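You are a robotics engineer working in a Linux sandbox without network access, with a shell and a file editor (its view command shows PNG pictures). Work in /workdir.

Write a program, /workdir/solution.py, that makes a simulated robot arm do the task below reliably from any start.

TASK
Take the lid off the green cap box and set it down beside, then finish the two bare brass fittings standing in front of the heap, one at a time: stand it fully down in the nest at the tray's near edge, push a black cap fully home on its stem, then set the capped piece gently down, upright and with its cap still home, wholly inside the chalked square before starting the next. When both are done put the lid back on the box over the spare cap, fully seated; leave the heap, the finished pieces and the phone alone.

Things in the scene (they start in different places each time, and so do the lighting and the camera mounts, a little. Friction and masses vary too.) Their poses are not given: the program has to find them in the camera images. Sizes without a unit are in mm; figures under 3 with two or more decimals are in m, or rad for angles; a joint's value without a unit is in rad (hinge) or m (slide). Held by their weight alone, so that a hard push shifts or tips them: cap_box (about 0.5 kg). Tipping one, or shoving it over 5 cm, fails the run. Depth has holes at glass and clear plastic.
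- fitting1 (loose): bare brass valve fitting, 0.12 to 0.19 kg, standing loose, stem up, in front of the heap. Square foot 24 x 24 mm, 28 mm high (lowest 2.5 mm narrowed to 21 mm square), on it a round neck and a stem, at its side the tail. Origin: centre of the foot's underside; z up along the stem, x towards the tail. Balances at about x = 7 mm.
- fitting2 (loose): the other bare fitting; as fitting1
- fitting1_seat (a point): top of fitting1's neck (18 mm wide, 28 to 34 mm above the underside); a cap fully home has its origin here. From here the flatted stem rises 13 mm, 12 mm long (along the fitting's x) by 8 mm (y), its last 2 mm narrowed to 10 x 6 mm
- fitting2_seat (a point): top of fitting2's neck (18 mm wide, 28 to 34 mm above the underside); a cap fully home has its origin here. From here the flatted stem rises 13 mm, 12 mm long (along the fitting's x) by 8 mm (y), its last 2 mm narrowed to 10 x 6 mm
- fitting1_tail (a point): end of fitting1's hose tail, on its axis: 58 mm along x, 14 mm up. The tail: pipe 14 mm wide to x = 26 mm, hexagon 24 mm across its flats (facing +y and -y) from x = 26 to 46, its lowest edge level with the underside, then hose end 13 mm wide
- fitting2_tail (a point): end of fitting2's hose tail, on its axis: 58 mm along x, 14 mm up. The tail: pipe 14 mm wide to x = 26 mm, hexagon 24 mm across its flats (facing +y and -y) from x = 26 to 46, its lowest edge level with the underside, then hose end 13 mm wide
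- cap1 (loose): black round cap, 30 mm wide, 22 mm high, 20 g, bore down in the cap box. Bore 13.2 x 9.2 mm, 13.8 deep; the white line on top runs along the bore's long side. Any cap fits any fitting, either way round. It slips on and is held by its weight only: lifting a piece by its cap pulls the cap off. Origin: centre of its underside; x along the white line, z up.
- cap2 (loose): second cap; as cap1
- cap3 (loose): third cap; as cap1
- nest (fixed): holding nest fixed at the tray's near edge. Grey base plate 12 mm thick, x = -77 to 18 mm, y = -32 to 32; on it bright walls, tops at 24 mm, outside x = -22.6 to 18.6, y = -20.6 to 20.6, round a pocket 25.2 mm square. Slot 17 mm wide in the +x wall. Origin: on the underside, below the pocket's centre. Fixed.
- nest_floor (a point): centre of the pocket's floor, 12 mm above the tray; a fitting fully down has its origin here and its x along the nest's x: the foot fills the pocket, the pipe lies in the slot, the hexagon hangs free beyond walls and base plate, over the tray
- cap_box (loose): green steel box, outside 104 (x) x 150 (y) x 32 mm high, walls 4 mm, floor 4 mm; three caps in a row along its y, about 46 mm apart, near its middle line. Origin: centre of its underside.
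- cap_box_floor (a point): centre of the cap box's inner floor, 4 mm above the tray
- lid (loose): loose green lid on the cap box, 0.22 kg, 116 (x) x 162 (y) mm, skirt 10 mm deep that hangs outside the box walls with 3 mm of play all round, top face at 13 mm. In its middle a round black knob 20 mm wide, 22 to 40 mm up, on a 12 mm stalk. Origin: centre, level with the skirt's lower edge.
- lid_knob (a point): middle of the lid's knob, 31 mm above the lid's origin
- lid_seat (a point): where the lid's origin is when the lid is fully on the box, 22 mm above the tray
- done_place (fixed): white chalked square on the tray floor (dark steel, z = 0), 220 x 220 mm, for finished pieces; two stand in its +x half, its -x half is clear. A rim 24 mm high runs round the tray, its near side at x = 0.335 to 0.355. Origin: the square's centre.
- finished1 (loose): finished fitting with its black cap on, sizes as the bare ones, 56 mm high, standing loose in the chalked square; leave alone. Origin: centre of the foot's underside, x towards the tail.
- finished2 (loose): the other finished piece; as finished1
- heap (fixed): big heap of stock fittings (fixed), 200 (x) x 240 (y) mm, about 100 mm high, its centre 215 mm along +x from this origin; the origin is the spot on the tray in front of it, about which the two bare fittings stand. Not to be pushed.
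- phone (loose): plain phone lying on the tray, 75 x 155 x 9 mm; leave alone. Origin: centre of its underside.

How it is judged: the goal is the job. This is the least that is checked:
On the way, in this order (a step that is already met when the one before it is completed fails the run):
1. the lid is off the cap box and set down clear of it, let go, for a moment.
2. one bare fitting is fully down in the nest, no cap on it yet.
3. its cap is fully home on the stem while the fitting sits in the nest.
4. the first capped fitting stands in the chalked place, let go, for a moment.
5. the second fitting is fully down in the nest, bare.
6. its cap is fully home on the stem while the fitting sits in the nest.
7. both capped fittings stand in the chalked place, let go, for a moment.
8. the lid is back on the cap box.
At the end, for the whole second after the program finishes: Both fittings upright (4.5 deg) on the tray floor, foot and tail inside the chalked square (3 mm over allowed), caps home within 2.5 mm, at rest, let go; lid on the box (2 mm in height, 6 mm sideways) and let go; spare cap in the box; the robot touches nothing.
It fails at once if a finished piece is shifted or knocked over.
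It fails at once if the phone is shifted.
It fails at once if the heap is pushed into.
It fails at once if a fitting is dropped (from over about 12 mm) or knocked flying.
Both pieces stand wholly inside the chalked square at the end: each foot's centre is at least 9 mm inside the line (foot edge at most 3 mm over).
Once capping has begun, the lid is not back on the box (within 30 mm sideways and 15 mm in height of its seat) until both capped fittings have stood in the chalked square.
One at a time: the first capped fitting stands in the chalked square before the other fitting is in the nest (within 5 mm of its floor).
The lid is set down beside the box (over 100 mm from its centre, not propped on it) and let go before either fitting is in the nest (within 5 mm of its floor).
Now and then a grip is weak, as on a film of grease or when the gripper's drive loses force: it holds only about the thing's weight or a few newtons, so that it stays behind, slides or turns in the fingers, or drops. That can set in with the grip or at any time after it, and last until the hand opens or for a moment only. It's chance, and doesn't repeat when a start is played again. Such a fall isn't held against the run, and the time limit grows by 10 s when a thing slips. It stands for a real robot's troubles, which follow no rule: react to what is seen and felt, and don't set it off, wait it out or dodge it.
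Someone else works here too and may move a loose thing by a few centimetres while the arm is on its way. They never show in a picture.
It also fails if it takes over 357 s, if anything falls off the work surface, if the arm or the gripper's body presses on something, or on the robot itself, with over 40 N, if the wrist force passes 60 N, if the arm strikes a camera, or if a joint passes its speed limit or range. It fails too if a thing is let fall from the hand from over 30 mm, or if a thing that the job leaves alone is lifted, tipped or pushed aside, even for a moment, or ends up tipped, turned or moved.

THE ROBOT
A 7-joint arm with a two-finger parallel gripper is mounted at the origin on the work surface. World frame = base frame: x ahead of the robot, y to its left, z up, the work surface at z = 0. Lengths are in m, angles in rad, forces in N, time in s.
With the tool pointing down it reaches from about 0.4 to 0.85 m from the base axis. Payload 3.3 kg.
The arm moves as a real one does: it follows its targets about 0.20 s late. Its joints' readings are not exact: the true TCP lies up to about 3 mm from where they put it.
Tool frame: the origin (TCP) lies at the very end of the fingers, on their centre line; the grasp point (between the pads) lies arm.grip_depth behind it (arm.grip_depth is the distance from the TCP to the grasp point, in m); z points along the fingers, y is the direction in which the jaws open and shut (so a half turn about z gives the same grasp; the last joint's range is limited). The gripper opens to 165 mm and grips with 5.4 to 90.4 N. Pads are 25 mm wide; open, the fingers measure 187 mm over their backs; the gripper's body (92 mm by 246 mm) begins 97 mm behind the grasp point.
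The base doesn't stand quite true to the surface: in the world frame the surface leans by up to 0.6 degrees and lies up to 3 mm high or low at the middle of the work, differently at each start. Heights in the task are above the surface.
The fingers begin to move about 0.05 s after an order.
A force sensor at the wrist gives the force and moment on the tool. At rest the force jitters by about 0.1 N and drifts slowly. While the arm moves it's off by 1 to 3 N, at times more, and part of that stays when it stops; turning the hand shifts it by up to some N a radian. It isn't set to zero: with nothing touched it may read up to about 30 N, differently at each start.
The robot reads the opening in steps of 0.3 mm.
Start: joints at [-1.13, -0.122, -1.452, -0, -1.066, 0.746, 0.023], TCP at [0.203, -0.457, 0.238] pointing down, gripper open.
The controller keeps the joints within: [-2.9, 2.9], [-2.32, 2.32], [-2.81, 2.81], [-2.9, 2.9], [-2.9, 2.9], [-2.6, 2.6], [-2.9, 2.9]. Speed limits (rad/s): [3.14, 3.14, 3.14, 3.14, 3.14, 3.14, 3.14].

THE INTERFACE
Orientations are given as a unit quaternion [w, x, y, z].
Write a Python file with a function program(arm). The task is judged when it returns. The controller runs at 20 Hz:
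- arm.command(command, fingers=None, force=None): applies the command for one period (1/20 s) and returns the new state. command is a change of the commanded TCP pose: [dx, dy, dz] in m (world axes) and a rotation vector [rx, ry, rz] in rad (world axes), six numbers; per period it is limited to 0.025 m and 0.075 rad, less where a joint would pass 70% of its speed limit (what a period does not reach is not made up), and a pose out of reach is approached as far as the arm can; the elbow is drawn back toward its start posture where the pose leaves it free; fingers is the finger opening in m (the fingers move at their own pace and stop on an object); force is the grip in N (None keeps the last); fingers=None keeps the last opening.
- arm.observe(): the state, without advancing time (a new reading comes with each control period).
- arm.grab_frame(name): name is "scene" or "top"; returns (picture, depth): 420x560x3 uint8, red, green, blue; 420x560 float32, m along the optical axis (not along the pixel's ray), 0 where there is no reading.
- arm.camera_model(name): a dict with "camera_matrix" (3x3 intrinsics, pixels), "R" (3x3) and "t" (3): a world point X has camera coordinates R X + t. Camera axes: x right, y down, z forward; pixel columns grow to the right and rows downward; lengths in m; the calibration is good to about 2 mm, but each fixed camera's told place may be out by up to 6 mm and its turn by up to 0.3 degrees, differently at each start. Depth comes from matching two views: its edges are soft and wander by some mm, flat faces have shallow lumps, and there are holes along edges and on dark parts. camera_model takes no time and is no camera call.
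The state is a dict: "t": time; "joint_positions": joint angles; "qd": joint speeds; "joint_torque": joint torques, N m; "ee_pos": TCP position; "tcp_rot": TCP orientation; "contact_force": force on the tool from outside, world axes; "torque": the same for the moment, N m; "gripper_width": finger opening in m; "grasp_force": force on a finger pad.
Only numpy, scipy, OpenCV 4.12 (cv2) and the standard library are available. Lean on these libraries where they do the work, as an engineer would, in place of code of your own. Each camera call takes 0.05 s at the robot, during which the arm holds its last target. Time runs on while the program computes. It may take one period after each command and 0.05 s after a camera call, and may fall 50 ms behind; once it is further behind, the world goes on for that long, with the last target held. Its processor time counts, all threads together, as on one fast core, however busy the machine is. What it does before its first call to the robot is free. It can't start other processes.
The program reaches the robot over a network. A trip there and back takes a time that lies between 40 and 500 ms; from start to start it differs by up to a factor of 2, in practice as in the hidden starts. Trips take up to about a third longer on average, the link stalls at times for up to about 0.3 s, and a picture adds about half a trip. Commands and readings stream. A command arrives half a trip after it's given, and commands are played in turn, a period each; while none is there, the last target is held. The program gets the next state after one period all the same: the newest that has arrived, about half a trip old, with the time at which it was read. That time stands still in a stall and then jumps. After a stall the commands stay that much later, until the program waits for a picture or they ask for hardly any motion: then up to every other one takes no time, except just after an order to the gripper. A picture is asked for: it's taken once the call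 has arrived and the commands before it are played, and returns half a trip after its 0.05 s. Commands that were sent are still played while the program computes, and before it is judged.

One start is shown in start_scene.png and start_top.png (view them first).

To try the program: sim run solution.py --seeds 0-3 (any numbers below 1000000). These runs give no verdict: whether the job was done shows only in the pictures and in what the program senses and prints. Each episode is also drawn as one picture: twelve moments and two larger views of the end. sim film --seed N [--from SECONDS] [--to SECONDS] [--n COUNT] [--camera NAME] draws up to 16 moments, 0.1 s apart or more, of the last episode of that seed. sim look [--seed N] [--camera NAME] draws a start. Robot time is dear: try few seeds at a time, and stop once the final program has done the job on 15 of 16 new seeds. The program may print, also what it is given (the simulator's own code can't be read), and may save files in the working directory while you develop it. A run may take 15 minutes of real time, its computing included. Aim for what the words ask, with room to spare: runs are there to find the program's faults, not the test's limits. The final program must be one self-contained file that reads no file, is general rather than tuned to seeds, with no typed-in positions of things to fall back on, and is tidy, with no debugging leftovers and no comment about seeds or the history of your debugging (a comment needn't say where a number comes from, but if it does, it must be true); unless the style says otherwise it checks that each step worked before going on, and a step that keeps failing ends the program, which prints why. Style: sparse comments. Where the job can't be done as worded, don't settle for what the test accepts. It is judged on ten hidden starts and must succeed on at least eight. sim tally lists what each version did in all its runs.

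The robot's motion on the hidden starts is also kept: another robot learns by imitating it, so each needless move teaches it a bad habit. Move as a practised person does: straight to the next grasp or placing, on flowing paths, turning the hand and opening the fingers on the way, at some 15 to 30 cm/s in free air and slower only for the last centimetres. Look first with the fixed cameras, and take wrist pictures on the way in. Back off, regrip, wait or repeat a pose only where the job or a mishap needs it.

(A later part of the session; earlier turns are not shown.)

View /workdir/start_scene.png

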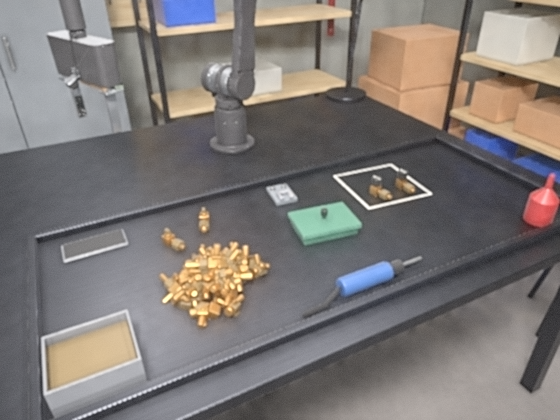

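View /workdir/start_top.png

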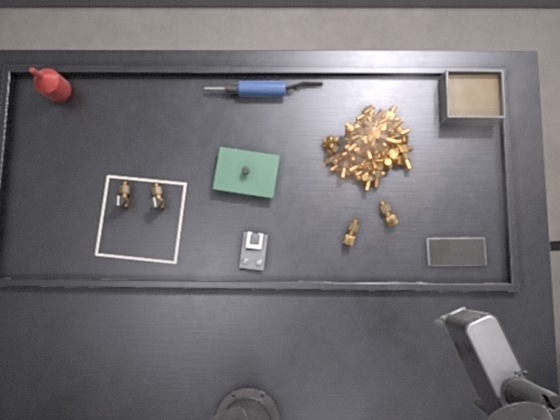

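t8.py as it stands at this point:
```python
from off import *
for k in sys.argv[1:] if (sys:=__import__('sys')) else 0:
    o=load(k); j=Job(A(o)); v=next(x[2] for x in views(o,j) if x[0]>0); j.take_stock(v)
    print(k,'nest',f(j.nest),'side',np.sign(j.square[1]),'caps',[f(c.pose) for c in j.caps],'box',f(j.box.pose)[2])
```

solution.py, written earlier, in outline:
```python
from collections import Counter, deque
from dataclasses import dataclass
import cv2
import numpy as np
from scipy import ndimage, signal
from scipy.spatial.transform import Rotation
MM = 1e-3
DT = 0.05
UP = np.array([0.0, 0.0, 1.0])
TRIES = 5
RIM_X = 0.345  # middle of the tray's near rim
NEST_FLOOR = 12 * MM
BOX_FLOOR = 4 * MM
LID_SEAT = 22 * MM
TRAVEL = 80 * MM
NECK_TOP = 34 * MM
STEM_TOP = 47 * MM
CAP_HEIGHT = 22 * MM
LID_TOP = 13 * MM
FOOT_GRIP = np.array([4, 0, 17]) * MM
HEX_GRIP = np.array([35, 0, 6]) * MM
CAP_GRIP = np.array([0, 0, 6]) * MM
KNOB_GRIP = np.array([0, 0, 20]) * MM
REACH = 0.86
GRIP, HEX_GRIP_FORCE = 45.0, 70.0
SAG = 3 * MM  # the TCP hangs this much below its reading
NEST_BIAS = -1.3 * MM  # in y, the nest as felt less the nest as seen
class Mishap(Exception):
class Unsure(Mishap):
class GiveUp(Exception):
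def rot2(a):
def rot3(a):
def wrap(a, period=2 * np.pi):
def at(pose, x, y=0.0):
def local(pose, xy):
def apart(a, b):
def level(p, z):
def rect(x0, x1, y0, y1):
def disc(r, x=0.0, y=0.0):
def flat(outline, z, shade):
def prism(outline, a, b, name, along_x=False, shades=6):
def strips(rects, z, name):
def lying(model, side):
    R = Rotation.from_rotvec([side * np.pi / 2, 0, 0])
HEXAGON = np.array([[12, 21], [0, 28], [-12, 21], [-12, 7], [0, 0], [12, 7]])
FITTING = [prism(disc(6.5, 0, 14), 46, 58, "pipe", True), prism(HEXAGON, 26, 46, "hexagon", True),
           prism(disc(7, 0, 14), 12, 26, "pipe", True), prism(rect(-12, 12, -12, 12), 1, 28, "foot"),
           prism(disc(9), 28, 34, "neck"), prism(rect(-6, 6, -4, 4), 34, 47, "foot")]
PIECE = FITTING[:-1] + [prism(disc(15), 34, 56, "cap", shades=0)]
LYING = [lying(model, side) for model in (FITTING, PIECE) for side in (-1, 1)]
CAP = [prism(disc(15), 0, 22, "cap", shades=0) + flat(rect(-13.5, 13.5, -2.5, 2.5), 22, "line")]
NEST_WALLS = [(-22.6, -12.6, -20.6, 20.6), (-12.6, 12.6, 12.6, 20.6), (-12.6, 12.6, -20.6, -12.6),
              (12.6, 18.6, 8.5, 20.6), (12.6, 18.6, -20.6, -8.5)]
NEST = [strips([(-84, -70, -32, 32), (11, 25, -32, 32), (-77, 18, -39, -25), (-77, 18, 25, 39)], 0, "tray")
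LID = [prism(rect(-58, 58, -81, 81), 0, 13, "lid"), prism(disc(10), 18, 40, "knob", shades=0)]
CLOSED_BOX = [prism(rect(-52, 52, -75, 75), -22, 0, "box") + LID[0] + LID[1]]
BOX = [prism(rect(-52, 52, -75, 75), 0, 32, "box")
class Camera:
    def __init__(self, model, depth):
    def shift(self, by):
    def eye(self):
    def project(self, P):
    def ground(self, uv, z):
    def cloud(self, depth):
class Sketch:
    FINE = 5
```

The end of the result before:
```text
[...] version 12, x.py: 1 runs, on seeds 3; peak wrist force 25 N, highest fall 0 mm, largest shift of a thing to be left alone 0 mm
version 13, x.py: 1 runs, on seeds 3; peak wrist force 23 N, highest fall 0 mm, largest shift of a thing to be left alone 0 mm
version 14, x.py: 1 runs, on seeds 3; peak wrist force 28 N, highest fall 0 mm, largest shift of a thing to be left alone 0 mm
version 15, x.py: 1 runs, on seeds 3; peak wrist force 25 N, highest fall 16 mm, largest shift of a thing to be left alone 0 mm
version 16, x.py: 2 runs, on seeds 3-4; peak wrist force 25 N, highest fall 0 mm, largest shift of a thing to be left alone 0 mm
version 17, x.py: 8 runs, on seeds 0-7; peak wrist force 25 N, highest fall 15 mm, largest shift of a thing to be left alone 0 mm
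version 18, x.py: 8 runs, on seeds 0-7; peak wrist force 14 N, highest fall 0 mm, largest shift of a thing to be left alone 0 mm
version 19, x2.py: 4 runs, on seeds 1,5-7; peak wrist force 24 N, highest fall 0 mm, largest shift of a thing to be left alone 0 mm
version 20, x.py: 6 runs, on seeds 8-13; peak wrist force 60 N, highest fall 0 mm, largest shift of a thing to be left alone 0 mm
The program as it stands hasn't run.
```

```bash
cd /workdir && sim film --seed 10 --from 5 --to 8.3 --n 12; sim film --seed 13 --from 44 --to 52 --n 16; cat tb.py; python tb.py 8444443 90 140 2
```

```text
picture: /workdir/pics/part_1_10.png
picture: /workdir/pics/part_2_13.png
from pl import *
np.set_printoptions(precision=1,suppress=True,linewidth=220)
o=load(sys.argv[1]); a,b,st=map(int,sys.argv[2:5]); z=int(sys.argv[5]) if len(sys.argv)>5 else a
F0=np.median(o['F'][z-3:z+3],0);M0=np.median(o['M'][z-3:z+3],0); ref=np.zeros(3)
for i,s in o['extra'].get('ins',[]):
    if a-30<=i<b: ref=s
for i in range(a,min(b,len(o['t'])),st):
    print(i,'%.2f'%o['t'][i],(o['cmd'][i]-ref)*1e3,(o['p'][i]-ref)*1e3,o['F'][i]-F0,np.round((o['M'][i]-M0)*1e3),'%.1f %.1f'%(o['w'][i]*1e3,o['gf'][i]),o['log'][i][1],[s for j,s in o['marks'] if i<=j<i+st] or '')
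90 5.83 [648.4 -22.9  43.8] [649.  -24.2  46.3] [ 0.  -0.4  0.1] [-8.  0.  4.] 55.0 0.0 0.0 
92 5.92 [648.4 -22.9  43.8] [649.  -24.2  45.7] [0.2 0.3 0.1] [-11.   6. -13.] 46.0 0.0 0.0 
94 6.06 [648.4 -22.9  43.8] [649.1 -24.2  45.4] [-0.   0.1  0.7] [-46.  42.  -8.] 19.1 45.0 0.0 
96 6.15 [648.4 -22.9  44.1] [649.1 -24.2  45.3] [-0.2 -0.2  0.9] [-63. 107.  -5.] 19.1 45.0 None 
98 6.22 [648.4 -22.9  47.3] [649.1 -24.2  45.3] [-0.5 -0.1  1.2] [-59. 172.  -2.] 19.1 45.0 None 
100 6.35 [648.5 -23.   54.8] [649.1 -24.2  45.3] [-0.7  0.   1.6] [-41. 240.  -8.] 19.4 19.5 None 
102 6.42 [649.1 -25.5  61.1] [649.2 -24.2  45.3] [-0.8 -0.2  1.6] [-55. 221.   9.] 19.4 19.4 None 
104 6.55 [651.3 -34.3  64.9] [649.3 -24.2  45.2] [-0.8  0.   1.7] [-43. 200.   8.] 19.4 19.4 None 
106 6.66 [655.2 -49.6  66.5] [649.3 -24.2  45.3] [ 0.3 -0.1  0.2] [-58. -26.  -5.] 19.4 19.4 None 
108 6.76 [660.5 -70.8  66.6] [648.3 -24.1  47.1] [-0.2 -0.2 -2.7] [-23. -21.  -3.] 19.4 19.4 None 
110 6.84 [667.  -96.5  66.6] [646.7 -24.4  52.1] [-1.8  1.2 -1.2] [ 95. 185.  -6.] 19.4 19.4 None 
112 6.94 [ 673.7 -123.4   66.6] [649.  -28.2  58.7] [-0.1  2.9 -0.8] [602.  54. -10.] 18.8 19.4 None 
114 7.05 [ 680.5 -150.3   66.6] [652.7 -38.2  65.3] [ 1.1  3.4 -1.4] [489.  68.   5.] 17.6 45.0 None 
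116 7.14 [ 686.7 -175.    66.6] [656.2 -52.8  67.9] [ 0.7  1.1 -3.4] [505. 128.  -6.] 17.6 45.0 None 
118 7.26 [ 691.6 -194.5   66.2] [662.6 -77.7  68.5] [ 1.  -0.7 -2.7] [406. 106. -15.] 17.6 45.0 None 
120 7.35 [ 695.  -208.    64.1] [ 668.4 -100.4   68.6] [-0.7  1.4 -1.7] [360.  70.   4.] 17.6 45.0 None 
122 7.44 [ 696.7 -214.8   59.7] [ 674.4 -124.2   68.6] [-0.3  2.3 -3.3] [303.  73.   9.] 17.6 45.0 None 
124 7.55 [ 697.1 -216.2   52.2] [ 681.3 -152.3   68.7] [-0.8  0.3 -1.4] [222.  50.   4.] 17.6 45.0 None 
126 7.64 [ 697.1 -216.2   42.5] [ 686.4 -174.1   68.5] [ 0.9 -0.3 -1.2] [231.  29. -10.] 17.6 45.0 None 
128 7.75 [ 697.1 -216.2   35.6] [ 690.9 -196.7   67.4] [ 0.3 -3.8 -0.2] [-136.   70.  -12.] 17.6 45.0 None 
130 7.85 [ 697.1 -216.2   31.2] [ 694.1 -209.    64.4] [ 0.6 -0.4 -1. ] [120.  -3.  -5.] 17.6 45.0 None 
132 7.96 [ 697.1 -216.2   28.1] [ 695.4 -214.3   59.8] [-4.2  3.2 13.5] [944. 807. -25.] 17.6 45.0 None 
134 8.06 [ 697.1 -216.2   25.8] [ 697.5 -215.3   59.5] [-9.1  2.8 37.4] [ 771. 2272.  -15.] 17.6 45.0 None 
136 8.16 [ 697.6 -213.4   45.8] [ 699.9 -216.    59.3] [-12.2   5.   49.5] [ 967. 2947.  -21.] 17.9 45.0 None ['MISHAP', 'put_back']
```

View /workdir/pics/part_1_10.png

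View /workdir/pics/part_2_13.png

```bash
cd /workdir && python tb.py 8941741 800 895 2; python tb.py 8941741 90 150 2
```

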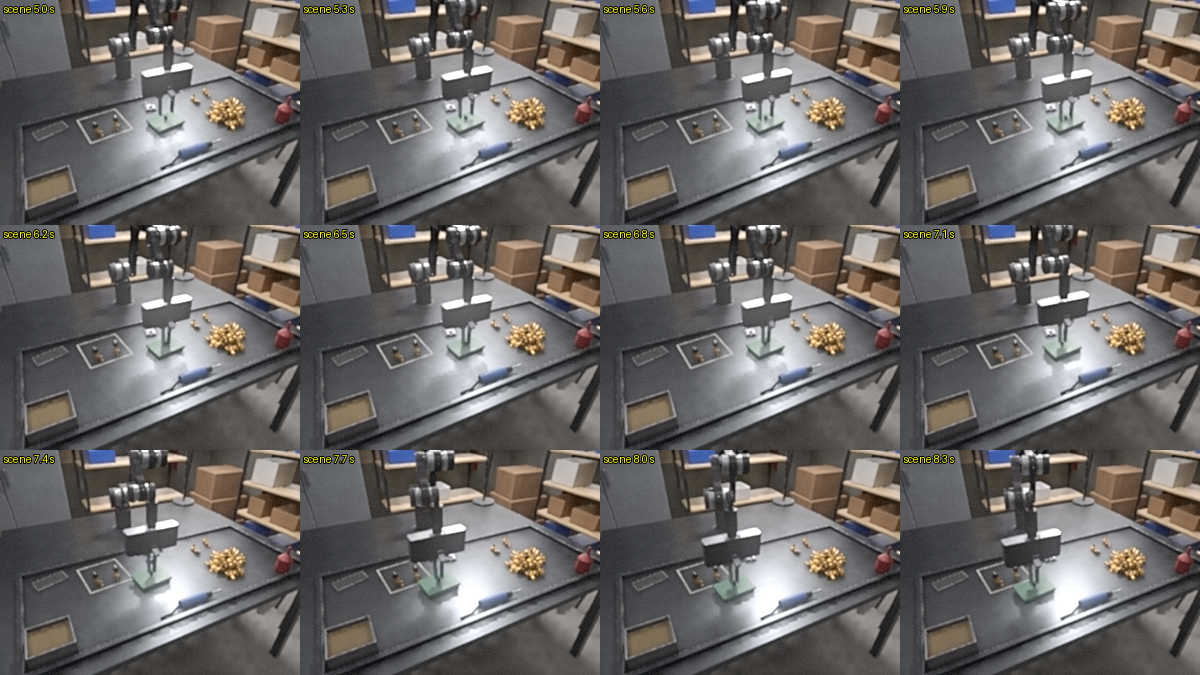

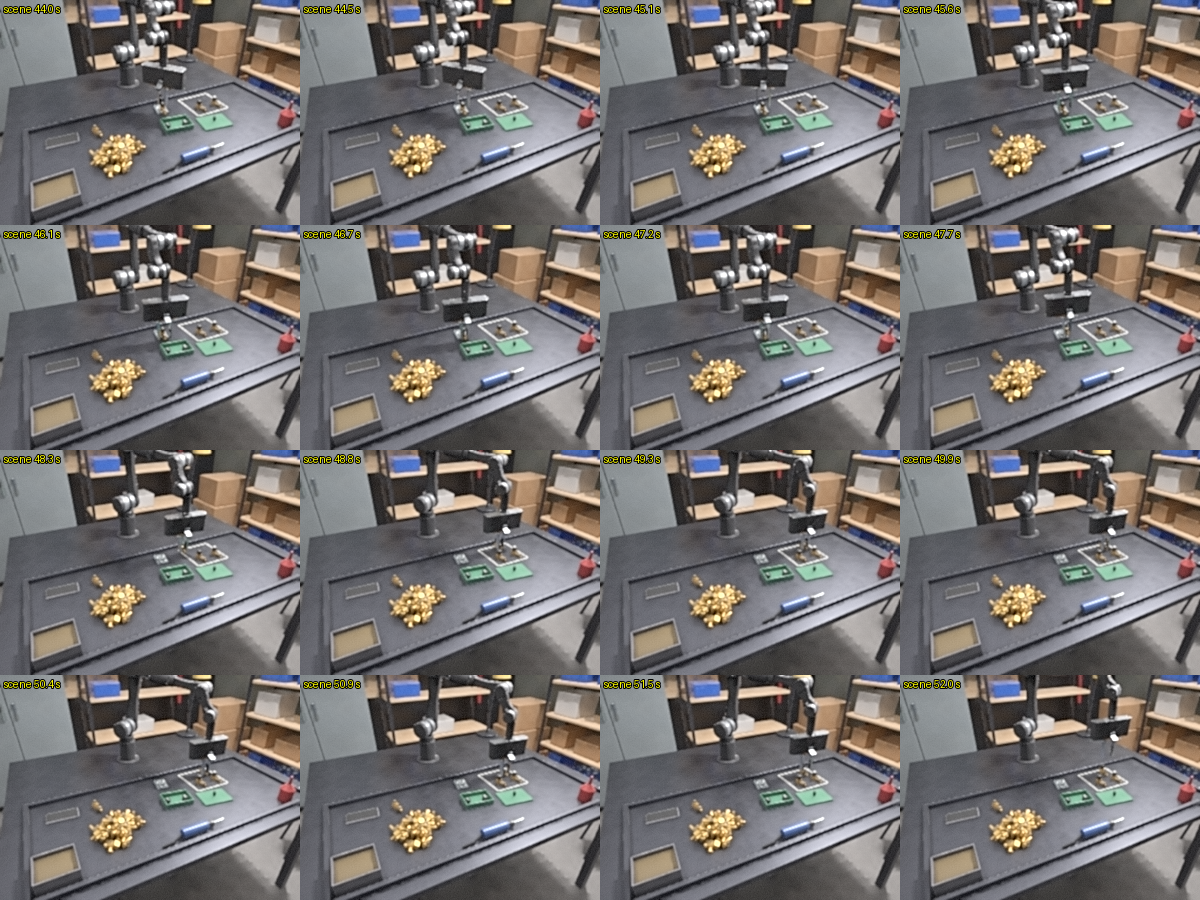

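```text
800 45.65 [512.   27.2  20.3] [512.3  26.9  50.2] [-0.2  0.5  1.1] [ 9.  7. -5.] 58.0 0.0 None 
802 45.72 [512.   27.2  20.1] [513.4  26.7  45.3] [-0.  -0.3 -0.3] [3. 3. 5.] 58.0 0.0 None ['close']
804 45.82 [512.   27.2  20.1] [514.   26.5  37.6] [-0.3 -1.   0.1] [  1. -16.  -5.] 58.0 0.0 None 
806 45.94 [512.   27.2  20.1] [513.1  26.3  30.4] [-1.2 -0.8 -0.5] [-7. 24.  2.] 58.0 0.0 0.0 
808 46.03 [512.   27.2  20.1] [513.2  26.3  27. ] [-1.3 -0.2 -1.1] [27.  8.  2.] 58.0 0.0 0.0 
810 46.13 [512.   27.2  20.1] [513.3  26.2  24.7] [-0.3 -0.3 -1. ] [ 5.  3. -1.] 58.0 0.0 0.0 
812 46.23 [512.   27.2  20.1] [513.4  26.2  23.6] [-0.4 -0.3 -0.5] [  0. -11.   6.] 52.3 0.0 0.0 
814 46.32 [512.   27.2  20.1] [513.4  26.2  23.1] [-0.7 -0.1 -0.6] [-3. 16. 12.] 31.4 0.0 0.0 
816 46.43 [512.   27.2  20.1] [513.8  26.2  23. ] [-0.3  0.2  0.2] [-18.  13.  11.] 23.6 70.0 0.0 
818 46.52 [512.   27.2  21. ] [513.8  26.2  23. ] [-0.3 -0.2  0.2] [-27. -21.   0.] 23.6 42.1 None 
820 46.63 [512.   27.2  23.5] [513.8  26.2  22.9] [-0.2 -0.2  0.5] [-79. -29.  13.] 23.9 25.3 None 
822 46.73 [512.   27.2  26.5] [513.9  26.2  22.8] [-0.3 -0.3  0.3] [-64. -25.  14.] 23.9 25.2 None 
824 46.85 [512.   27.2  29.4] [513.9  26.2  22.8] [-0.1 -0.4  0.4] [-70. -25.   7.] 23.9 25.2 None 
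826 46.89 [512.   27.3  33.2] [513.9  26.2  22.8] [-0.1 -0.4  0.6] [-93. -22.   8.] 23.9 25.2 None 
828 46.97 [511.2  29.5  38.3] [513.9  26.2  22.8] [-0.3 -0.5  0.5] [-76. -18.   8.] 23.9 25.2 None 
830 47.12 [508.4  37.4  42.2] [513.6  26.1  22.9] [ 0.1 -0.9 -1.4] [  -1. -143.   -3.] 23.9 25.2 None 
832 47.25 [503.4  51.5  43.9] [512.3  26.1  26.1] [-1.1 -0.1 -1.3] [  4. -20. -17.] 23.9 25.2 None 
834 47.32 [496.5  71.2  43.9] [512.1  26.1  28.5] [-0.8  0.6 -2.8] [ 12. -42.   8.] 23.6 70.0 None 
836 47.42 [488.   95.6  42.6] [512.3  26.2  33. ] [-0.9  0.  -2.2] [-12. -44. -13.] 23.6 70.0 None 
838 47.55 [478.9 121.3  39.5] [511.9  27.3  39.6] [-0.8 -2.3 -1.8] [-317.  -71.    7.] 23.6 70.0 None 
840 47.64 [469.9 146.9  35.5] [509.8  35.8  43.5] [ 0.4 -1.7 -2.2] [-153.  -37.   -3.] 23.6 70.0 None 
842 47.70 [461.1 172.4  31.4] [508.4  43.5  46. ] [-0.1 -1.4 -0.7] [-117.  -58.    7.] 23.6 70.0 None 
844 47.78 [454.7 198.   28.2] [504.6  57.6  47.7] [ 1.  -2.1 -2. ] [-97. -85.  -6.] 23.6 70.0 None 
846 47.93 [452.7 224.4  26.4] [493.4  89.9  46.9] [-0.4  1.2 -3.4] [-50. -52.  -1.] 23.6 70.0 None 
848 48.02 [453.6 251.6  25.6] [485.8 112.4  44.7] [ 1.  -1.5 -1.2] [ -8. -37.  -2.] 23.6 70.0 None 
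850 48.15 [454.9 278.9  24.9] [474.3 143.8  40.4] [ 0.5 -0.7 -3. ] [  5. -47.   4.] 23.6 70.0 None 
852 48.25 [456.1 303.7  24.3] [464.4 169.2  37.8] [ 0.1 -1.1 -1.8] [-51. 110.  17.] 23.6 70.0 None 
854 48.33 [457.1 323.1  23.7] [457.7 191.1  34.3] [-1.9  1.6 -2.1] [204. 146.   7.] 23.6 70.0 None 
856 48.45 [457.8 336.7  22.4] [454.  221.2  31.2] [-1.8 -1.2 -2.4] [ 8.  2. 12.] 23.6 70.0 None 
858 48.54 [458.2 344.6  20.2] [453.9 245.7  30.3] [-1.5 -0.9 -3.7] [ 24. -31.  12.] 23.6 70.0 None 
860 48.63 [458.4 348.6  17.8] [454.7 270.   29.6] [-0.2 -0.  -3. ] [ 60. -27.  22.] 23.6 70.0 None 
862 48.71 [458.5 350.2  15.4] [456.4 289.2  29. ] [ 1.4  1.1 -2.2] [ 162. -134.   16.] 23.6 70.0 None 
864 48.79 [458.5 350.6  13.4] [457.2 307.2  28.5] [-1.7  1.3 -2.8] [164. -29.  12.] 23.6 70.0 None 
866 48.92 [458.5 350.6  12.3] [458.  326.6  26.8] [-0.5  2.4 -2.2] [113. -47.  22.] 23.6 70.0 None ['touch_down']
868 49.05 [458.5 350.6  11.7] [458.9 339.3  23.7] [-0.6  0.3 -2.9] [118. -44.   7.] 23.6 70.0 None 
870 49.13 [458.5 350.6  11. ] [459.2 343.8  21.5] [-1.   0.9 -1.8] [ 92. -44.  24.] 23.6 70.0 None 
872 49.21 [458.5 350.6  10.4] [459.3 346.1  19.6] [-0.5  0.5 -1.7] [ 64. -47.   8.] 23.6 70.0 None 
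874 49.35 [458.5 350.6   9.7] [459.2 347.9  16.6] [-0.3  0.6 -2.6] [ 29. -33.  18.] 23.6 70.0 None 
876 49.42 [458.5 350.6   9.1] [459.5 348.5  15.7] [-0.2 -0.2 -1.2] [-2. 19. 28.] 23.6 70.0 None 
878 49.55 [458.5 350.6   8.4] [459.5 348.6  15.4] [-0.1 -0.2  1.9] [ 2.  1. 26.] 23.6 70.0 None 
880 49.65 [458.5 350.6   9. ] [459.7 348.6  15.1] [-1.7 -1.7  4.7] [-274.  455.   76.] 23.6 70.0 None 
882 49.73 [458.5 350.6   8.8] [459.9 348.8  14.9] [-1.8 -1.7  6.8] [-319.  578.   86.] 23.6 70.0 None 
884 49.80 [458.5 350.6   9.3] [459.9 348.9  14.8] [-2.2 -1.8  8.2] [-339.  707.   87.] 23.6 70.0 None 
886 49.90 [458.5 350.6   9.2] [460.2 349.1  14.5] [-1.3 -0.6  1.7] [-15.  67.  13.] 23.9 6.0 None 
888 50.04 [458.5 350.6   8.9] [461.2 350.1  13.3] [-0.2 -0.7  0.4] [-85.  39.  55.] 23.9 6.0 None ['MISHAP', 'open']
890 50.12 [459.  350.8  10.2] [461.2 350.2  12.9] [-0.3 -0.5  0.7] [-64. -43.  22.] 23.9 6.0 None 
892 50.21 [459.6 351.1  11.6] [461.3 350.2  12.6] [-0.7 -0.2  1.9] [ -4. -25.  19.] 23.9 6.0 None 
894 50.31 [459.6 351.1  11.6] [461.4 350.2  12.5] [-0.4 -0.2  2.8] [-30. -49.  31.] 23.9 6.0 None 
90 6.17 [635.3  33.6  43.7] [636.7  32.5  47.6] [ 0.1  0.2 -0. ] [-0.  6. -5.] 55.0 0.0 0.0 
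92 6.25 [635.3  33.6  43.7] [636.7  32.6  47. ] [-0.  -0.   0.2] [ 0. -9. 14.] 55.0 0.0 0.0 
94 6.38 [635.3  33.6  43.7] [636.8  32.6  46.6] [ 0.1 -0.2  0.2] [-9.  4. -9.] 30.5 0.0 0.0 
96 6.47 [635.3  33.6  43.7] [636.8  32.6  46.5] [ 0.1 -0.4  0.4] [-93.  15.  -9.] 19.1 45.0 0.0 
98 6.56 [635.3  33.6  44. ] [636.8  32.6  46.5] [-0.3 -0.2  1.1] [-72.  79.   4.] 19.1 45.0 None 
100 6.68 [635.3  33.6  47.2] [636.8  32.6  46.5] [-0.6 -0.5  1.1] [-62. 139.  -6.] 19.7 11.3 None 
102 6.78 [635.3  33.6  54.9] [636.9  32.6  46.4] [-0.3 -0.5  0.8] [-77.  99.  -9.] 19.7 8.7 None 
104 6.78 [636.   35.5  61.6] [636.9  32.6  46.4] [-0.3 -0.5  0.8] [-77.  99.  -9.] 19.7 8.7 None 
106 6.94 [638.7  42.9  65.7] [637.   32.6  46.3] [-0.4 -0.3  0.8] [-70.  86.   2.] 19.7 8.6 None 
108 7.05 [643.8  56.7  67.5] [637.   32.6  46.3] [ 0.1 -0.7  0.9] [-79. -31. -17.] 19.7 8.6 None 
110 7.13 [651.   76.1  67.8] [637.   32.6  46.2] [ 0.2 -0.3  0.8] [-58. -38. -15.] 19.7 8.6 None 
112 7.28 [660.1 100.4  67.8] [635.6  32.6  49.5] [-0.1 -0.5 -2. ] [-67.  -0. -12.] 19.7 8.6 None 
114 7.38 [669.7 126.4  67.8] [634.9  32.6  56.2] [-0.7 -2.  -0.8] [-85. 124. -21.] 19.4 8.6 None 
116 7.47 [679.3 152.4  67.8] [637.4  34.3  62.3] [-0.3 -3.4  0.1] [-369.   61.  -12.] 18.2 8.4 None 
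118 7.56 [688.  175.6  67.8] [641.4  42.7  68.1] [-0.4 -1.7  0.9] [-79. -26. -26.] 3.3 0.0 None 
120 7.62 [692.8 188.5  67.8] [643.8  50.2  70.1] [-1.4 -2.4  0.8] [-86.  65. -21.] 0.9 0.0 None 
122 7.74 [693.7 191.1  67.8] [652.   72.4  71.3] [ 0.5 -0.9  0.3] [-63.  37. -15.] 0.6 0.0 None ['MISHAP', 'put_back']
124 7.83 [693.7 191.1  67.8] [659.6  92.9  71.2] [ 0.8  0.3 -0.2] [-45.  35. -11.] 0.6 0.0 None 
126 7.97 [693.7 191.1  67.8] [671.7 125.9  71.2] [-0.2 -2.3 -0.4] [  4.  11. -22.] 0.6 0.0 None 
128 8.07 [693.7 191.1  67.8] [680.9 151.3  71.2] [-0.5 -1.   0.3] [  6.  -1. -28.] 0.6 0.0 None 
130 8.18 [693.7 191.1  69.1] [689.6 176.8  71. ] [ 1.3  2.  -1. ] [144. -45. -11.] 0.6 0.0 None 
132 8.28 [693.7 191.1  75. ] [692.4 186.5  70.7] [-0.2  1.4 -0.8] [ 96. -14. -13.] 0.6 0.0 None 
134 8.35 [693.7 191.1  86.7] [693.3 189.1  70.5] [-0.   0.6 -0.7] [57.  6. -6.] 0.6 0.0 None 
136 8.43 [693.7 191.1 103.6] [694.1 190.1  70.5] [ 0.8 -0.  -0.1] [ 33.  12. -11.] 0.6 0.0 None 
138 8.51 [693.7 191.1 119.5] [694.6 190.   70.6] [ 0.4 -0.4 -0.5] [ -3.  -9. -13.] 0.6 0.0 0.055 
140 8.65 [692.9 191.5 130.1] [694.4 189.8  72.8] [ 0.9 -0.6 -0.3] [  7.   2. -21.] 0.6 0.0 0.055 
142 8.74 [688.1 193.6 137.4] [694.3 189.7  76.5] [ 0.4 -1.3 -0.4] [  6.  -6. -23.] 0.6 0.0 0.055 
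144 8.86 [676.8 198.4 142.9] [694.6 189.8  86.8] [-0.3 -0.4 -0.8] [ 9. 15. -9.] 1.5 0.0 0.055 
146 8.94 [659.4 206.  146.1] [694.6 189.8  99.1] [-1.3 -0.3 -2.1] [12. 25. -9.] 16.7 0.0 0.055 
148 9.07 [636.6 215.9 147.2] [695.7 190.  118. ] [-0.  -1.2  0.9] [ -2. -17.  -5.] 47.2 0.0 0.055
```

```bash
cd /workdir && cat sheet.py off.py; python -c "
import pickle
o=pickle.load(open('r/8941741.pkl','rb'))
for i,p in enumerate(o['pics']): print(i,p[0],p[1],p[2]['ee_pos'])
print(o['extra']['job'])"
```

```text
from pl import *
o=load(sys.argv[1]); P=o['pics']; x0,y0,x1,y1=eval(sys.argv[3]) if len(sys.argv)>3 else (100,90,440,300); f=float(sys.argv[4]) if len(sys.argv)>4 else 1.8
idx=eval(sys.argv[2]); print([(i,p[0],p[1]) for i,p in enumerate(P)])
T=[cv2.resize(P[i][3][0][y0:y1,x0:x1],None,fx=f,fy=f,interpolation=cv2.INTER_CUBIC) for i in idx]
while len(T)%3: T.append(T[0]*0)
cv2.imwrite('v2.png',np.vstack([np.hstack(T[i:i+3]) for i in range(0,len(T),3)])[...,::-1])
from solution import *
import solution as S, pickle, time
from pl import load
np.set_printoptions(precision=1,suppress=True,linewidth=200)
f=lambda p:np.array(p)*[1e3,1e3,57.3]
class A:
    def __init__(s,o): s.o=o
    def observe(s): return s.o['s0']
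    def grab_frame(s,n): return s.o['pics'][n=='scene'][3]
    def camera_model(s,n): return s.o[n]
def name(t): return 'bare' if t.model is FITTING else 'capped' if t.model is PIECE else 'lying'
def views(o,j):
    P=o['pics']
    for a,b in zip(P[:-1],P[1:]):
        if a[0]=='top': yield a[1],a[2],View(j.top,a[3],b[3])
0 top 0 [ 0.20143061 -0.45595585  0.23592302]
1 scene 0 [ 0.20143064 -0.45595949  0.23592632]
2 scene 60 [0.63560059 0.0297247  0.08941687]
3 top 185 [0.3044207  0.35945811 0.15004616]
4 scene 185 [0.30377459 0.35982073 0.14977924]
5 scene 230 [0.63571502 0.03657737 0.08667579]
6 top 399 [ 0.5208892  -0.26173768  0.07514622]
7 scene 399 [ 0.52119574 -0.26275789  0.07396024]
8 scene 620 [0.63463117 0.03481388 0.06664229]
9 top 942 [0.30363232 0.35907804 0.1499589 ]
10 scene 942 [0.3030015  0.35908493 0.14987032]
11 top 942 [0.30293118 0.35914173 0.14991918]
12 scene 942 [0.30287724 0.35907364 0.14982465]
{'nest': array([ 0.48373373,  0.03458625, -0.18608772]), 'square': array([ 0.5       ,  0.308     , -0.05235988]), 'mean': array([-0.00441927,  0.        ,  0.00080654,  0.        , -0.00086469,
       -0.00080654,  0.        , -0.0013    ,  0.00481536, -0.00213437,
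        0.00123275,  0.        ])}
```

```bash
cd /workdir && python sheet.py 8941741 "[0,9,10]" "(0,0,560,420)" 1.1
```

View /workdir/v2.png

```text
[(0, 'top', 0), (1, 'scene', 0), (2, 'scene', 60), (3, 'top', 185), (4, 'scene', 185), (5, 'scene', 230), (6, 'top', 399), (7, 'scene', 399), (8, 'scene', 620), (9, 'top', 942), (10, 'scene', 942), (11, 'top', 942), (12, 'scene', 942)]
```

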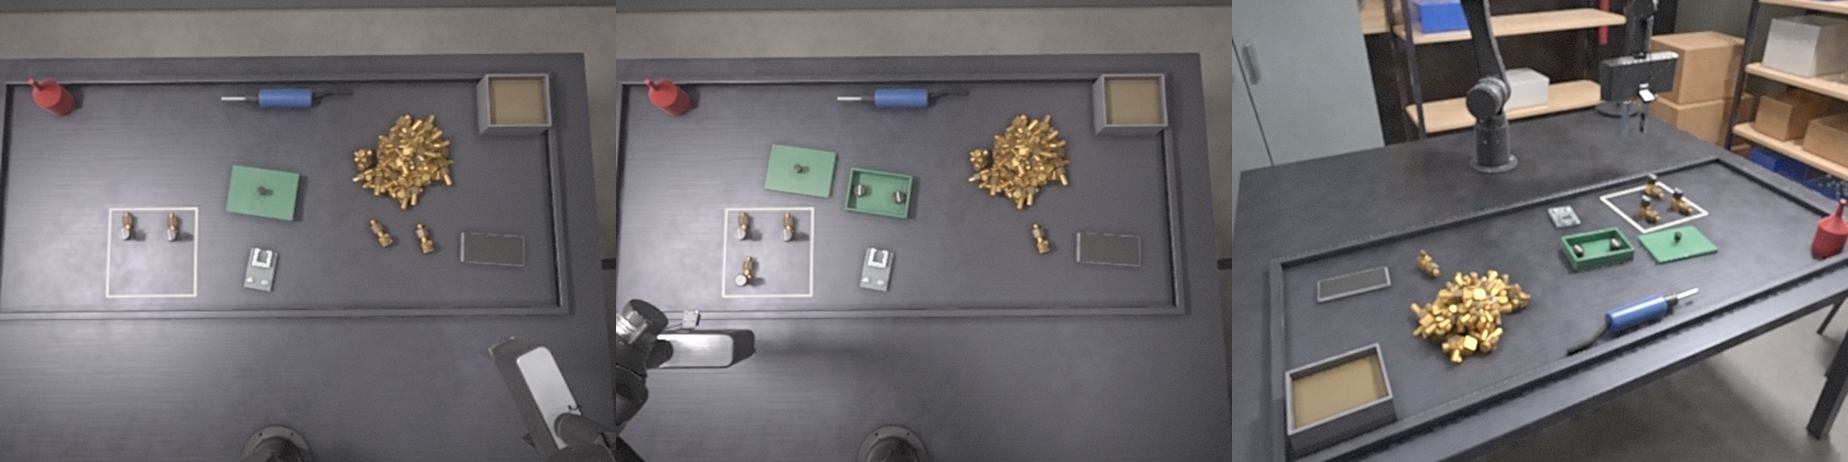

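```bash
cd /workdir && cat > t8.py <<'E'
from off import *
o=load('8941741'); j=Job(A(o))
V=[v for _,_,v in views(o,j)]; v=V[-1]
s=np.s_[180:280,90:190]
im=[v.picture[s]]+[np.dstack([m[s].astype(np.uint8)*255]*3) for m in (brass(v.picture),v.brass,j.fixed_brass,(v.height<0.095)&(v.cloud[...,0]>.34))]+[np.dstack([np.clip(v.height[s]*3000+30,0,255).astype(np.uint8)]*3)]
cv2.imwrite('v2.png',cv2.resize(np.vstack([np.hstack(im[:3]),np.hstack(im[3:])]),None,fx=4,fy=4,interpolation=0)[...,::-1])
E
python t8.py
```

View /workdir/v2.png

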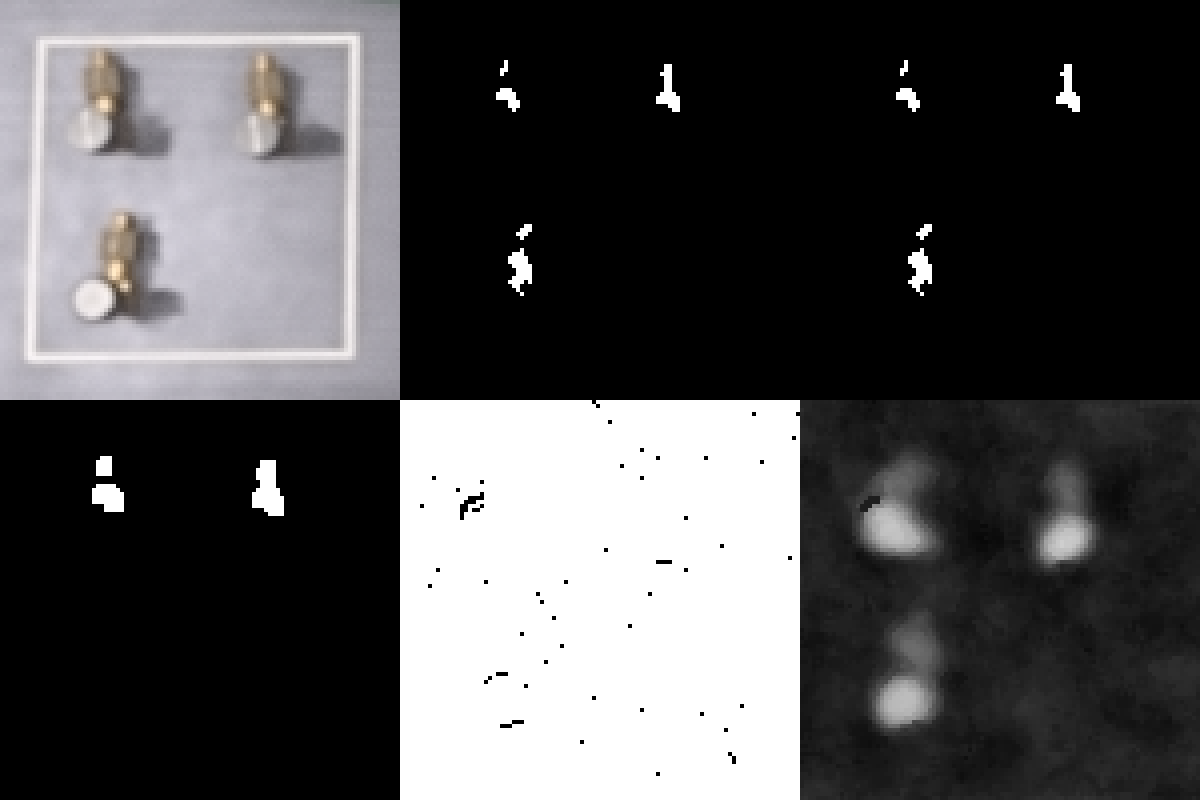

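```bash
cd /workdir && ls; sim look --seed 100 --camera top; python - <<'E'
from off import *
o=load('8941741'); p=o['pics'][9][3][0].astype(int)
np.set_printoptions(linewidth=250)
print((p[...,0]-p[...,2])[188:220,106:124]); print(p[188:220,106:124,0])
E
```

```text
d
e1.py
e2.py
e3.py
e4.py
e5.py
e6.py
ed.py
go.sh
ins.py
logw.py
off.py
pics
pl.py
probe0.py
r
sheet.py
solution.py
start_scene.png
start_top.png
t1.py
t10.py
t11.py
t2.py
t3.py
t4.py
t5.py
t6.py
t7.py
t8.py
t9.py
tb.py
v.png
v2.png
v2.py
v3.png
v_scene.png
v_top.png
vis.py
viz.py
x.py
x2.py
picture: /workdir/pics/look_2.png
[[-1  0 -1 -1 -1 -1  0  1  1  1  0  0  0  0  0  0  0  0]
 [ 2  1  1  1  2  2  3  4  4  5  4  3  3  2  2  2  2  2]
 [ 1  1  1  2  2  3  6  7  9  9  8  6  5  4  2  2  2  2]
 [ 0  0  0  0  2  5  8 12 15 15 14 10  6  3  2  1  1  0]
 [-2 -2 -2 -1  1  6 12 19 24 25 21 15  9  4  1 -1 -2 -2]
 [-4 -5 -3 -3  1  7 16 26 33 34 29 21 12  5  0 -2 -3 -4]
 [-5 -5 -5 -3  2  9 19 31 40 42 37 27 16  8  2 -2 -4 -5]
 [-7 -6 -5 -2  3 11 22 34 43 45 40 30 20 11  4 -1 -4 -5]
 [-6 -6 -5 -1  5 13 24 35 42 45 40 33 23 14  6  0 -3 -5]
 [-7 -6 -3  1  7 16 26 35 40 42 39 33 25 16  9  3 -1 -4]
 [-7 -5 -3  2  9 19 27 35 38 39 38 33 26 19 12  5  0 -3]
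 [-7 -6 -3  3 10 20 28 34 37 38 36 33 28 21 13  7  1 -2]
 [-7 -5 -2  3 11 20 28 34 37 37 36 33 29 23 14  8  2 -2]
 [-7 -6 -2  3 10 19 28 34 38 39 38 35 30 23 16  9  2 -1]
 [-7 -6 -3  2  9 18 28 34 40 42 42 38 31 24 16  8  3 -2]
 [-7 -6 -4  1  7 16 26 35 43 48 47 43 34 25 15  7  1 -2]
 [-7 -6 -4 -1  5 13 23 36 46 52 53 48 38 25 15  6  1 -2]
 [-6 -6 -4 -2  4 11 21 33 45 54 56 50 38 26 15  6  0 -2]
 [-6 -5 -4 -1  3  9 18 30 42 50 53 48 38 24 14  5  0 -2]
 [-5 -4 -2  1  4  8 15 24 34 42 44 41 32 22 13  6  1 -2]
 [-4 -3  0  3  4  7 11 18 24 30 33 30 24 18 11  7  2 -1]
 [-3 -1  2  4  5  7 10 13 16 20 21 20 17 14 10  7  4  1]
 [-2  0  3  5  6  7  8  9 11 12 13 12 12 11  9  7  5  2]
 [-1  1  3  6  7  8  8  7  8  8  8  8  8  8  9  8  6  4]
 [-1  2  4  5  7  8  7  7  7  6  5  6  6  8  9  9  7  4]
 [-1  1  3  5  7  7  7  7  6  6  5  5  6  7  9  9  8  4]
 [-2  0  3  4  6  6  7  6  6  5  4  5  5  7  9 10  8  5]
 [-3 -1  2  3  4  5  5  5  5  5  4  5  6  7  9  9  7  5]
 [-4 -2 -1  2  3  4  4  4  3  3  3  4  5  6  8  7  6  3]
 [-5 -4 -2 -1  0  0  1  1  0  1  1  2  3  4  5  5  3  2]
 [-6 -5 -4 -4 -3 -2 -2 -1 -1 -1 -1 -1  0  1  1  1  0 -1]
 [-6 -6 -6 -6 -5 -4 -5 -4 -4 -4 -3 -2 -2 -2 -2 -2 -2 -3]]
[[194 194 197 196 195 194 195 195 196 195 196 194 195 195 195 197 197 197]
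 [221 222 221 221 219 217 220 221 224 222 223 223 220 222 221 221 223 224]
 [238 236 235 236 235 234 234 236 239 237 236 234 233 232 231 233 235 236]
 [209 206 206 206 205 205 203 204 205 205 203 203 204 203 203 204 204 202]
 [184 185 185 186 187 183 182 185 187 180 166 168 179 180 183 184 184 183]
 [182 185 186 188 186 181 176 181 196 182 147 135 146 150 163 172 176 175]
 [189 186 188 189 193 184 175 184 201 189 146 120 122 127 145 168 180 179]
 [188 191 191 192 193 186 177 182 206 198 154 120 116 118 129 157 174 179]
 [191 190 190 191 186 177 171 170 188 184 153 133 125 110 112 135 152 167]
 [188 190 190 188 180 164 156 164 171 164 149 146 135 107  93 108 124 135]
 [191 190 191 187 179 154 151 167 173 155 149 149 139 113  93  93 109 112]
 [192 192 190 189 181 160 153 168 174 156 147 153 146 119  89  93 105 112]
 [190 191 192 189 183 162 155 166 167 152 149 150 147 124  93 100 110 115]
 [187 187 190 190 180 162 156 162 168 158 148 149 148 128  99  95 109 118]
 [187 189 191 192 184 169 156 161 167 156 145 142 139 122  98  92 104 116]
 [190 191 196 197 188 168 149 148 155 158 153 138 124 108  93  95 109 121]
 [194 192 196 198 191 170 146 139 164 197 195 154 114  88  78  90 110 130]
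 [189 190 191 192 189 177 157 160 202 244 244 187 120  79  71  88 109 127]
 [189 187 186 186 181 180 176 176 209 246 250 195 125  79  70  86 110 129]
 [190 185 181 181 191 204 191 186 192 220 220 178 120  82  75  90 116 129]
 [188 182 185 188 210 222 203 194 192 187 165 128  99  80  85  98 113 130]
 [184 184 186 196 214 225 207 199 199 196 168 114  86  81  92  95 109 127]
 [188 186 193 196 214 221 203 198 202 206 189 135  81  81  90  89 102 122]
 [188 195 197 198 210 219 207 201 206 208 198 146  84  73  83  89  97 110]
 [188 196 199 202 208 218 211 206 209 212 198 148  79  76  83  90  96 102]
 [191 199 204 203 210 221 223 212 210 213 196 132  81  74  85  85  86 101]
 [191 202 206 208 212 227 232 217 216 213 180 110  67  75  80  88  86  94]
 [188 197 205 209 213 228 236 223 213 193 142  81  65  71  83  90  80  90]
 [189 190 193 207 210 219 224 209 186 145  88  70  76  82  88  86  80  88]
 [189 187 188 188 191 193 185 159 125  90  79  84  93 111 115 111 103 102]
 [189 190 189 189 187 182 170 147 132 125 128 136 139 151 154 153 146 135]
 [185 187 190 192 191 190 182 182 179 179 182 186 185 185 186 180 176 170]]
```

```bash
cd /workdir && mkdir -p L && for s in $(seq 100 147); do f=$(sim look --seed $s --camera top | sed 's/picture: //'); cp $f L/$s.png; done; python - <<'E'
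import cv2,numpy as np
I=[cv2.imread(f'L/{s}.png') for s in range(100,148)]; print(I[0].shape)
T=[cv2.resize(i,(560,420))[70:310,60:500] for i in I]
T=[cv2.resize(t,None,fx=.7,fy=.7,interpolation=cv2.INTER_AREA) for t in T]
cv2.imwrite('v2.png',np.vstack([np.hstack(T[i:i+6]) for i in range(0,48,6)]))
E
```

View /workdir/v2.png

```text
(420, 560, 3)
```

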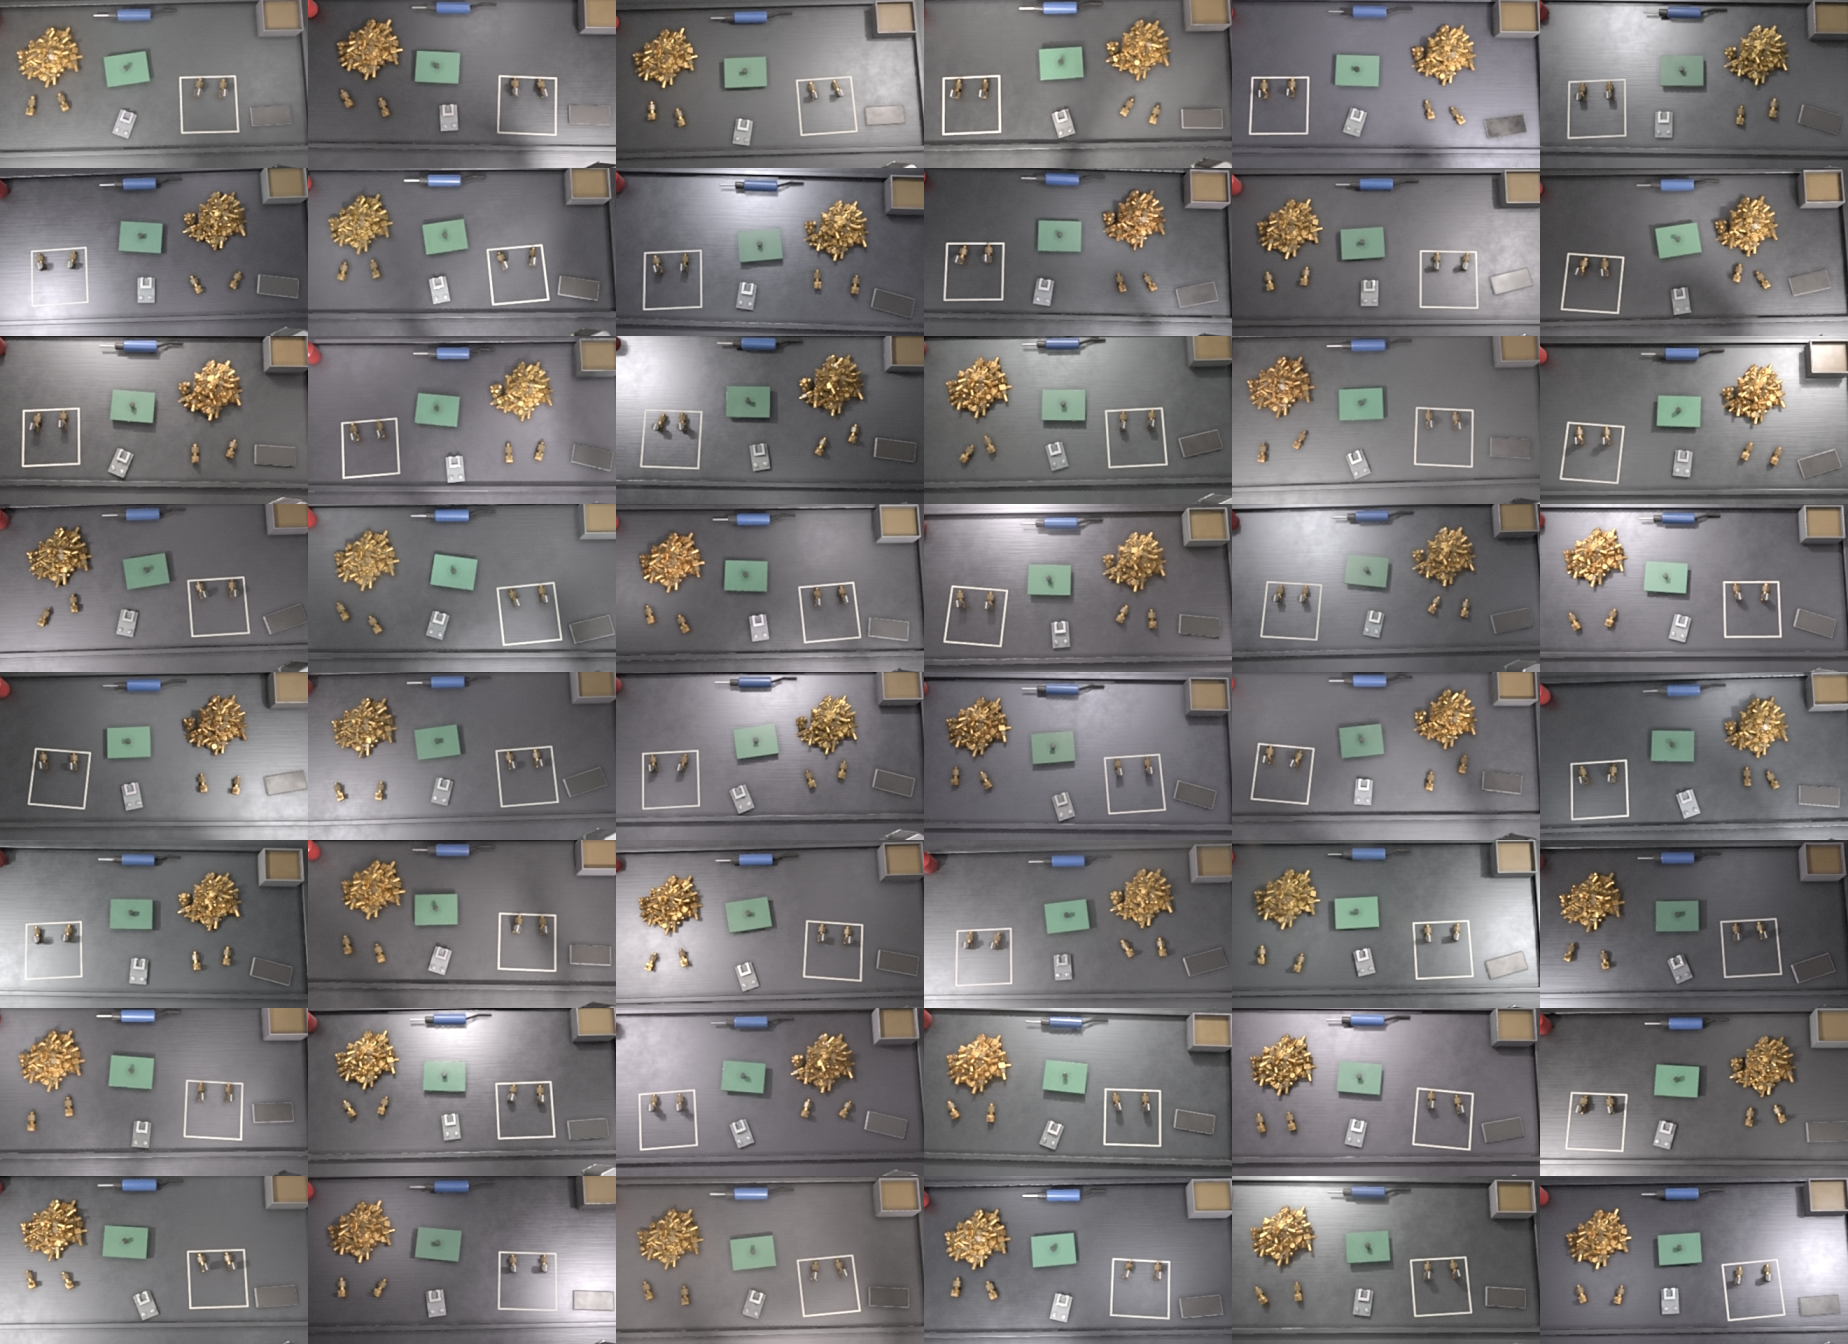

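```bash
cd /workdir && cat > t8.py <<'E'
from solution import *
def brass2(picture):
    r, g, b = np.moveaxis(picture.astype(np.float32), -1, 0)
    yellow = r - b - np.median(r - b)
    strongest = cv2.dilate(yellow, np.ones((9, 9), np.uint8))
    return (yellow > np.maximum(20, 0.36 * strongest)) & (g - b > 0.3 * (r - b))
T=[]
for s in range(100,148):
    p=cv2.imread(f'L/{s}.png')[...,::-1]
    out=[]
    for f in (brass,brass2):
        m=f(p); B=[b for b in blobs(m,12) if 170<b[:,1].mean()<290 and len(b)<500 and 60<b[:,0].mean()<500]
        out.append(sorted(len(b) for b in B))
    print(s,out, [len(b) for b in blobs(green(p),100)])
p=pickle=None
import pickle
p=pickle.load(open('r/8941741.pkl','rb'))['pics'][9][3][0]
print([len(b) for b in blobs(brass2(p),12)])
E
python t8.py
```

```text
100 [[83, 87, 261, 264], [137, 143, 301, 307]] [2882]
101 [[101, 106, 255, 268], [152, 162, 285, 287]] [2853]
102 [[59, 70, 237, 241], [141, 144, 267, 273]] [2581]
103 [[153, 215, 251, 266], [215, 245, 282, 285]] [2842]
104 [[123, 191, 199, 219], [232, 268, 268, 274]] [2720]
105 [[71, 87, 210, 218], [122, 159, 266, 269]] [2356]
106 [[56, 64, 186, 212], [128, 134, 262, 270]] [2568]
107 [[83, 85, 212, 225], [134, 147, 274, 281]] [2700]
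108 [[73, 82, 200, 210], [154, 188, 263, 275]] [2295]
109 [[108, 174, 214, 220], [162, 233, 266, 266]] [2784]
110 [[48, 57, 227, 252], [125, 130, 273, 280]] [2691]
111 [[145, 205, 242, 247], [206, 223, 266, 287]] [2761]
112 [[111, 186, 254, 266], [156, 204, 272, 273]] [2516]
113 [[64, 78, 202, 205], [21, 123, 208, 276, 283]] [2711]
114 [[77, 110, 193, 208], [141, 166, 264, 264]] [2791]
115 [[88, 97, 212, 258], [140, 149, 279, 295]] [2642]
116 [[59, 75, 201, 214], [132, 148, 278, 285]] [2930]
117 [[105, 135, 244, 247], [191, 219, 271, 277]] [2875]
118 [[85, 108, 212, 215], [151, 153, 264, 270]] [2722]
119 [[87, 95, 226, 232], [150, 166, 300, 302]] [2952]
120 [[90, 104, 249, 265], [138, 147, 282, 291]] [2770]
121 [[91, 92, 217, 223], [167, 180, 271, 271]] [2529]
122 [[42, 72, 168, 177], [138, 151, 256, 259]] [1786]
123 [[91, 92, 239, 246], [19, 154, 156, 282, 283]] [2456]
124 [[90, 106, 194, 200], [14, 149, 154, 251, 262]] [2825]
125 [[24, 42, 71, 151, 177], [13, 141, 157, 251, 256]] [2740]
126 [[95, 97, 190, 204], [149, 164, 244, 251]] [2001]
127 [[56, 67, 205, 210], [130, 138, 267, 276]] [2158]
128 [[130, 154, 219, 220], [193, 227, 259, 272]] [2535]
129 [[96, 99, 203, 210], [197, 206, 274, 278]] [2738]
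130 [[70, 98, 177, 219], [139, 150, 258, 266]] [2692]
131 [[98, 125, 274, 280], [13, 139, 167, 285, 287]] [2612]
132 [[87, 94, 183, 190], [143, 155, 251, 256]] [2533]
133 [[72, 75, 213, 220], [156, 156, 270, 275]] [2731]
134 [[47, 60, 188, 217], [142, 153, 274, 282]] [2980]
135 [[78, 94, 192, 206], [134, 159, 270, 275]] [2631]
136 [[91, 94, 257, 270], [136, 149, 286, 302]] [2849]
137 [[70, 105, 232, 233], [125, 152, 259, 262]] [2178]
138 [[39, 61, 177, 194], [128, 152, 256, 258]] [2599]
139 [[99, 104, 253, 262], [157, 167, 281, 285]] [2702]
140 [[89, 105, 235, 246], [147, 169, 279, 285]] [2505]
141 [[113, 172, 237, 253], [151, 207, 274, 282]] [2976]
142 [[89, 92, 196, 210], [16, 179, 185, 283, 285]] [2891]
143 [[41, 74, 239, 254], [130, 144, 281, 283]] [2618]
144 [[77, 104, 244, 259], [105, 140, 273, 274]] [2452]
145 [[76, 83, 243, 248], [13, 134, 162, 301, 305]] [2830]
146 [[85, 115, 243, 258], [138, 173, 276, 295]] [2735]
147 [[49, 57, 208, 224], [131, 133, 271, 274]] [2708]
[2001, 4934, 130, 135, 276, 153]
```

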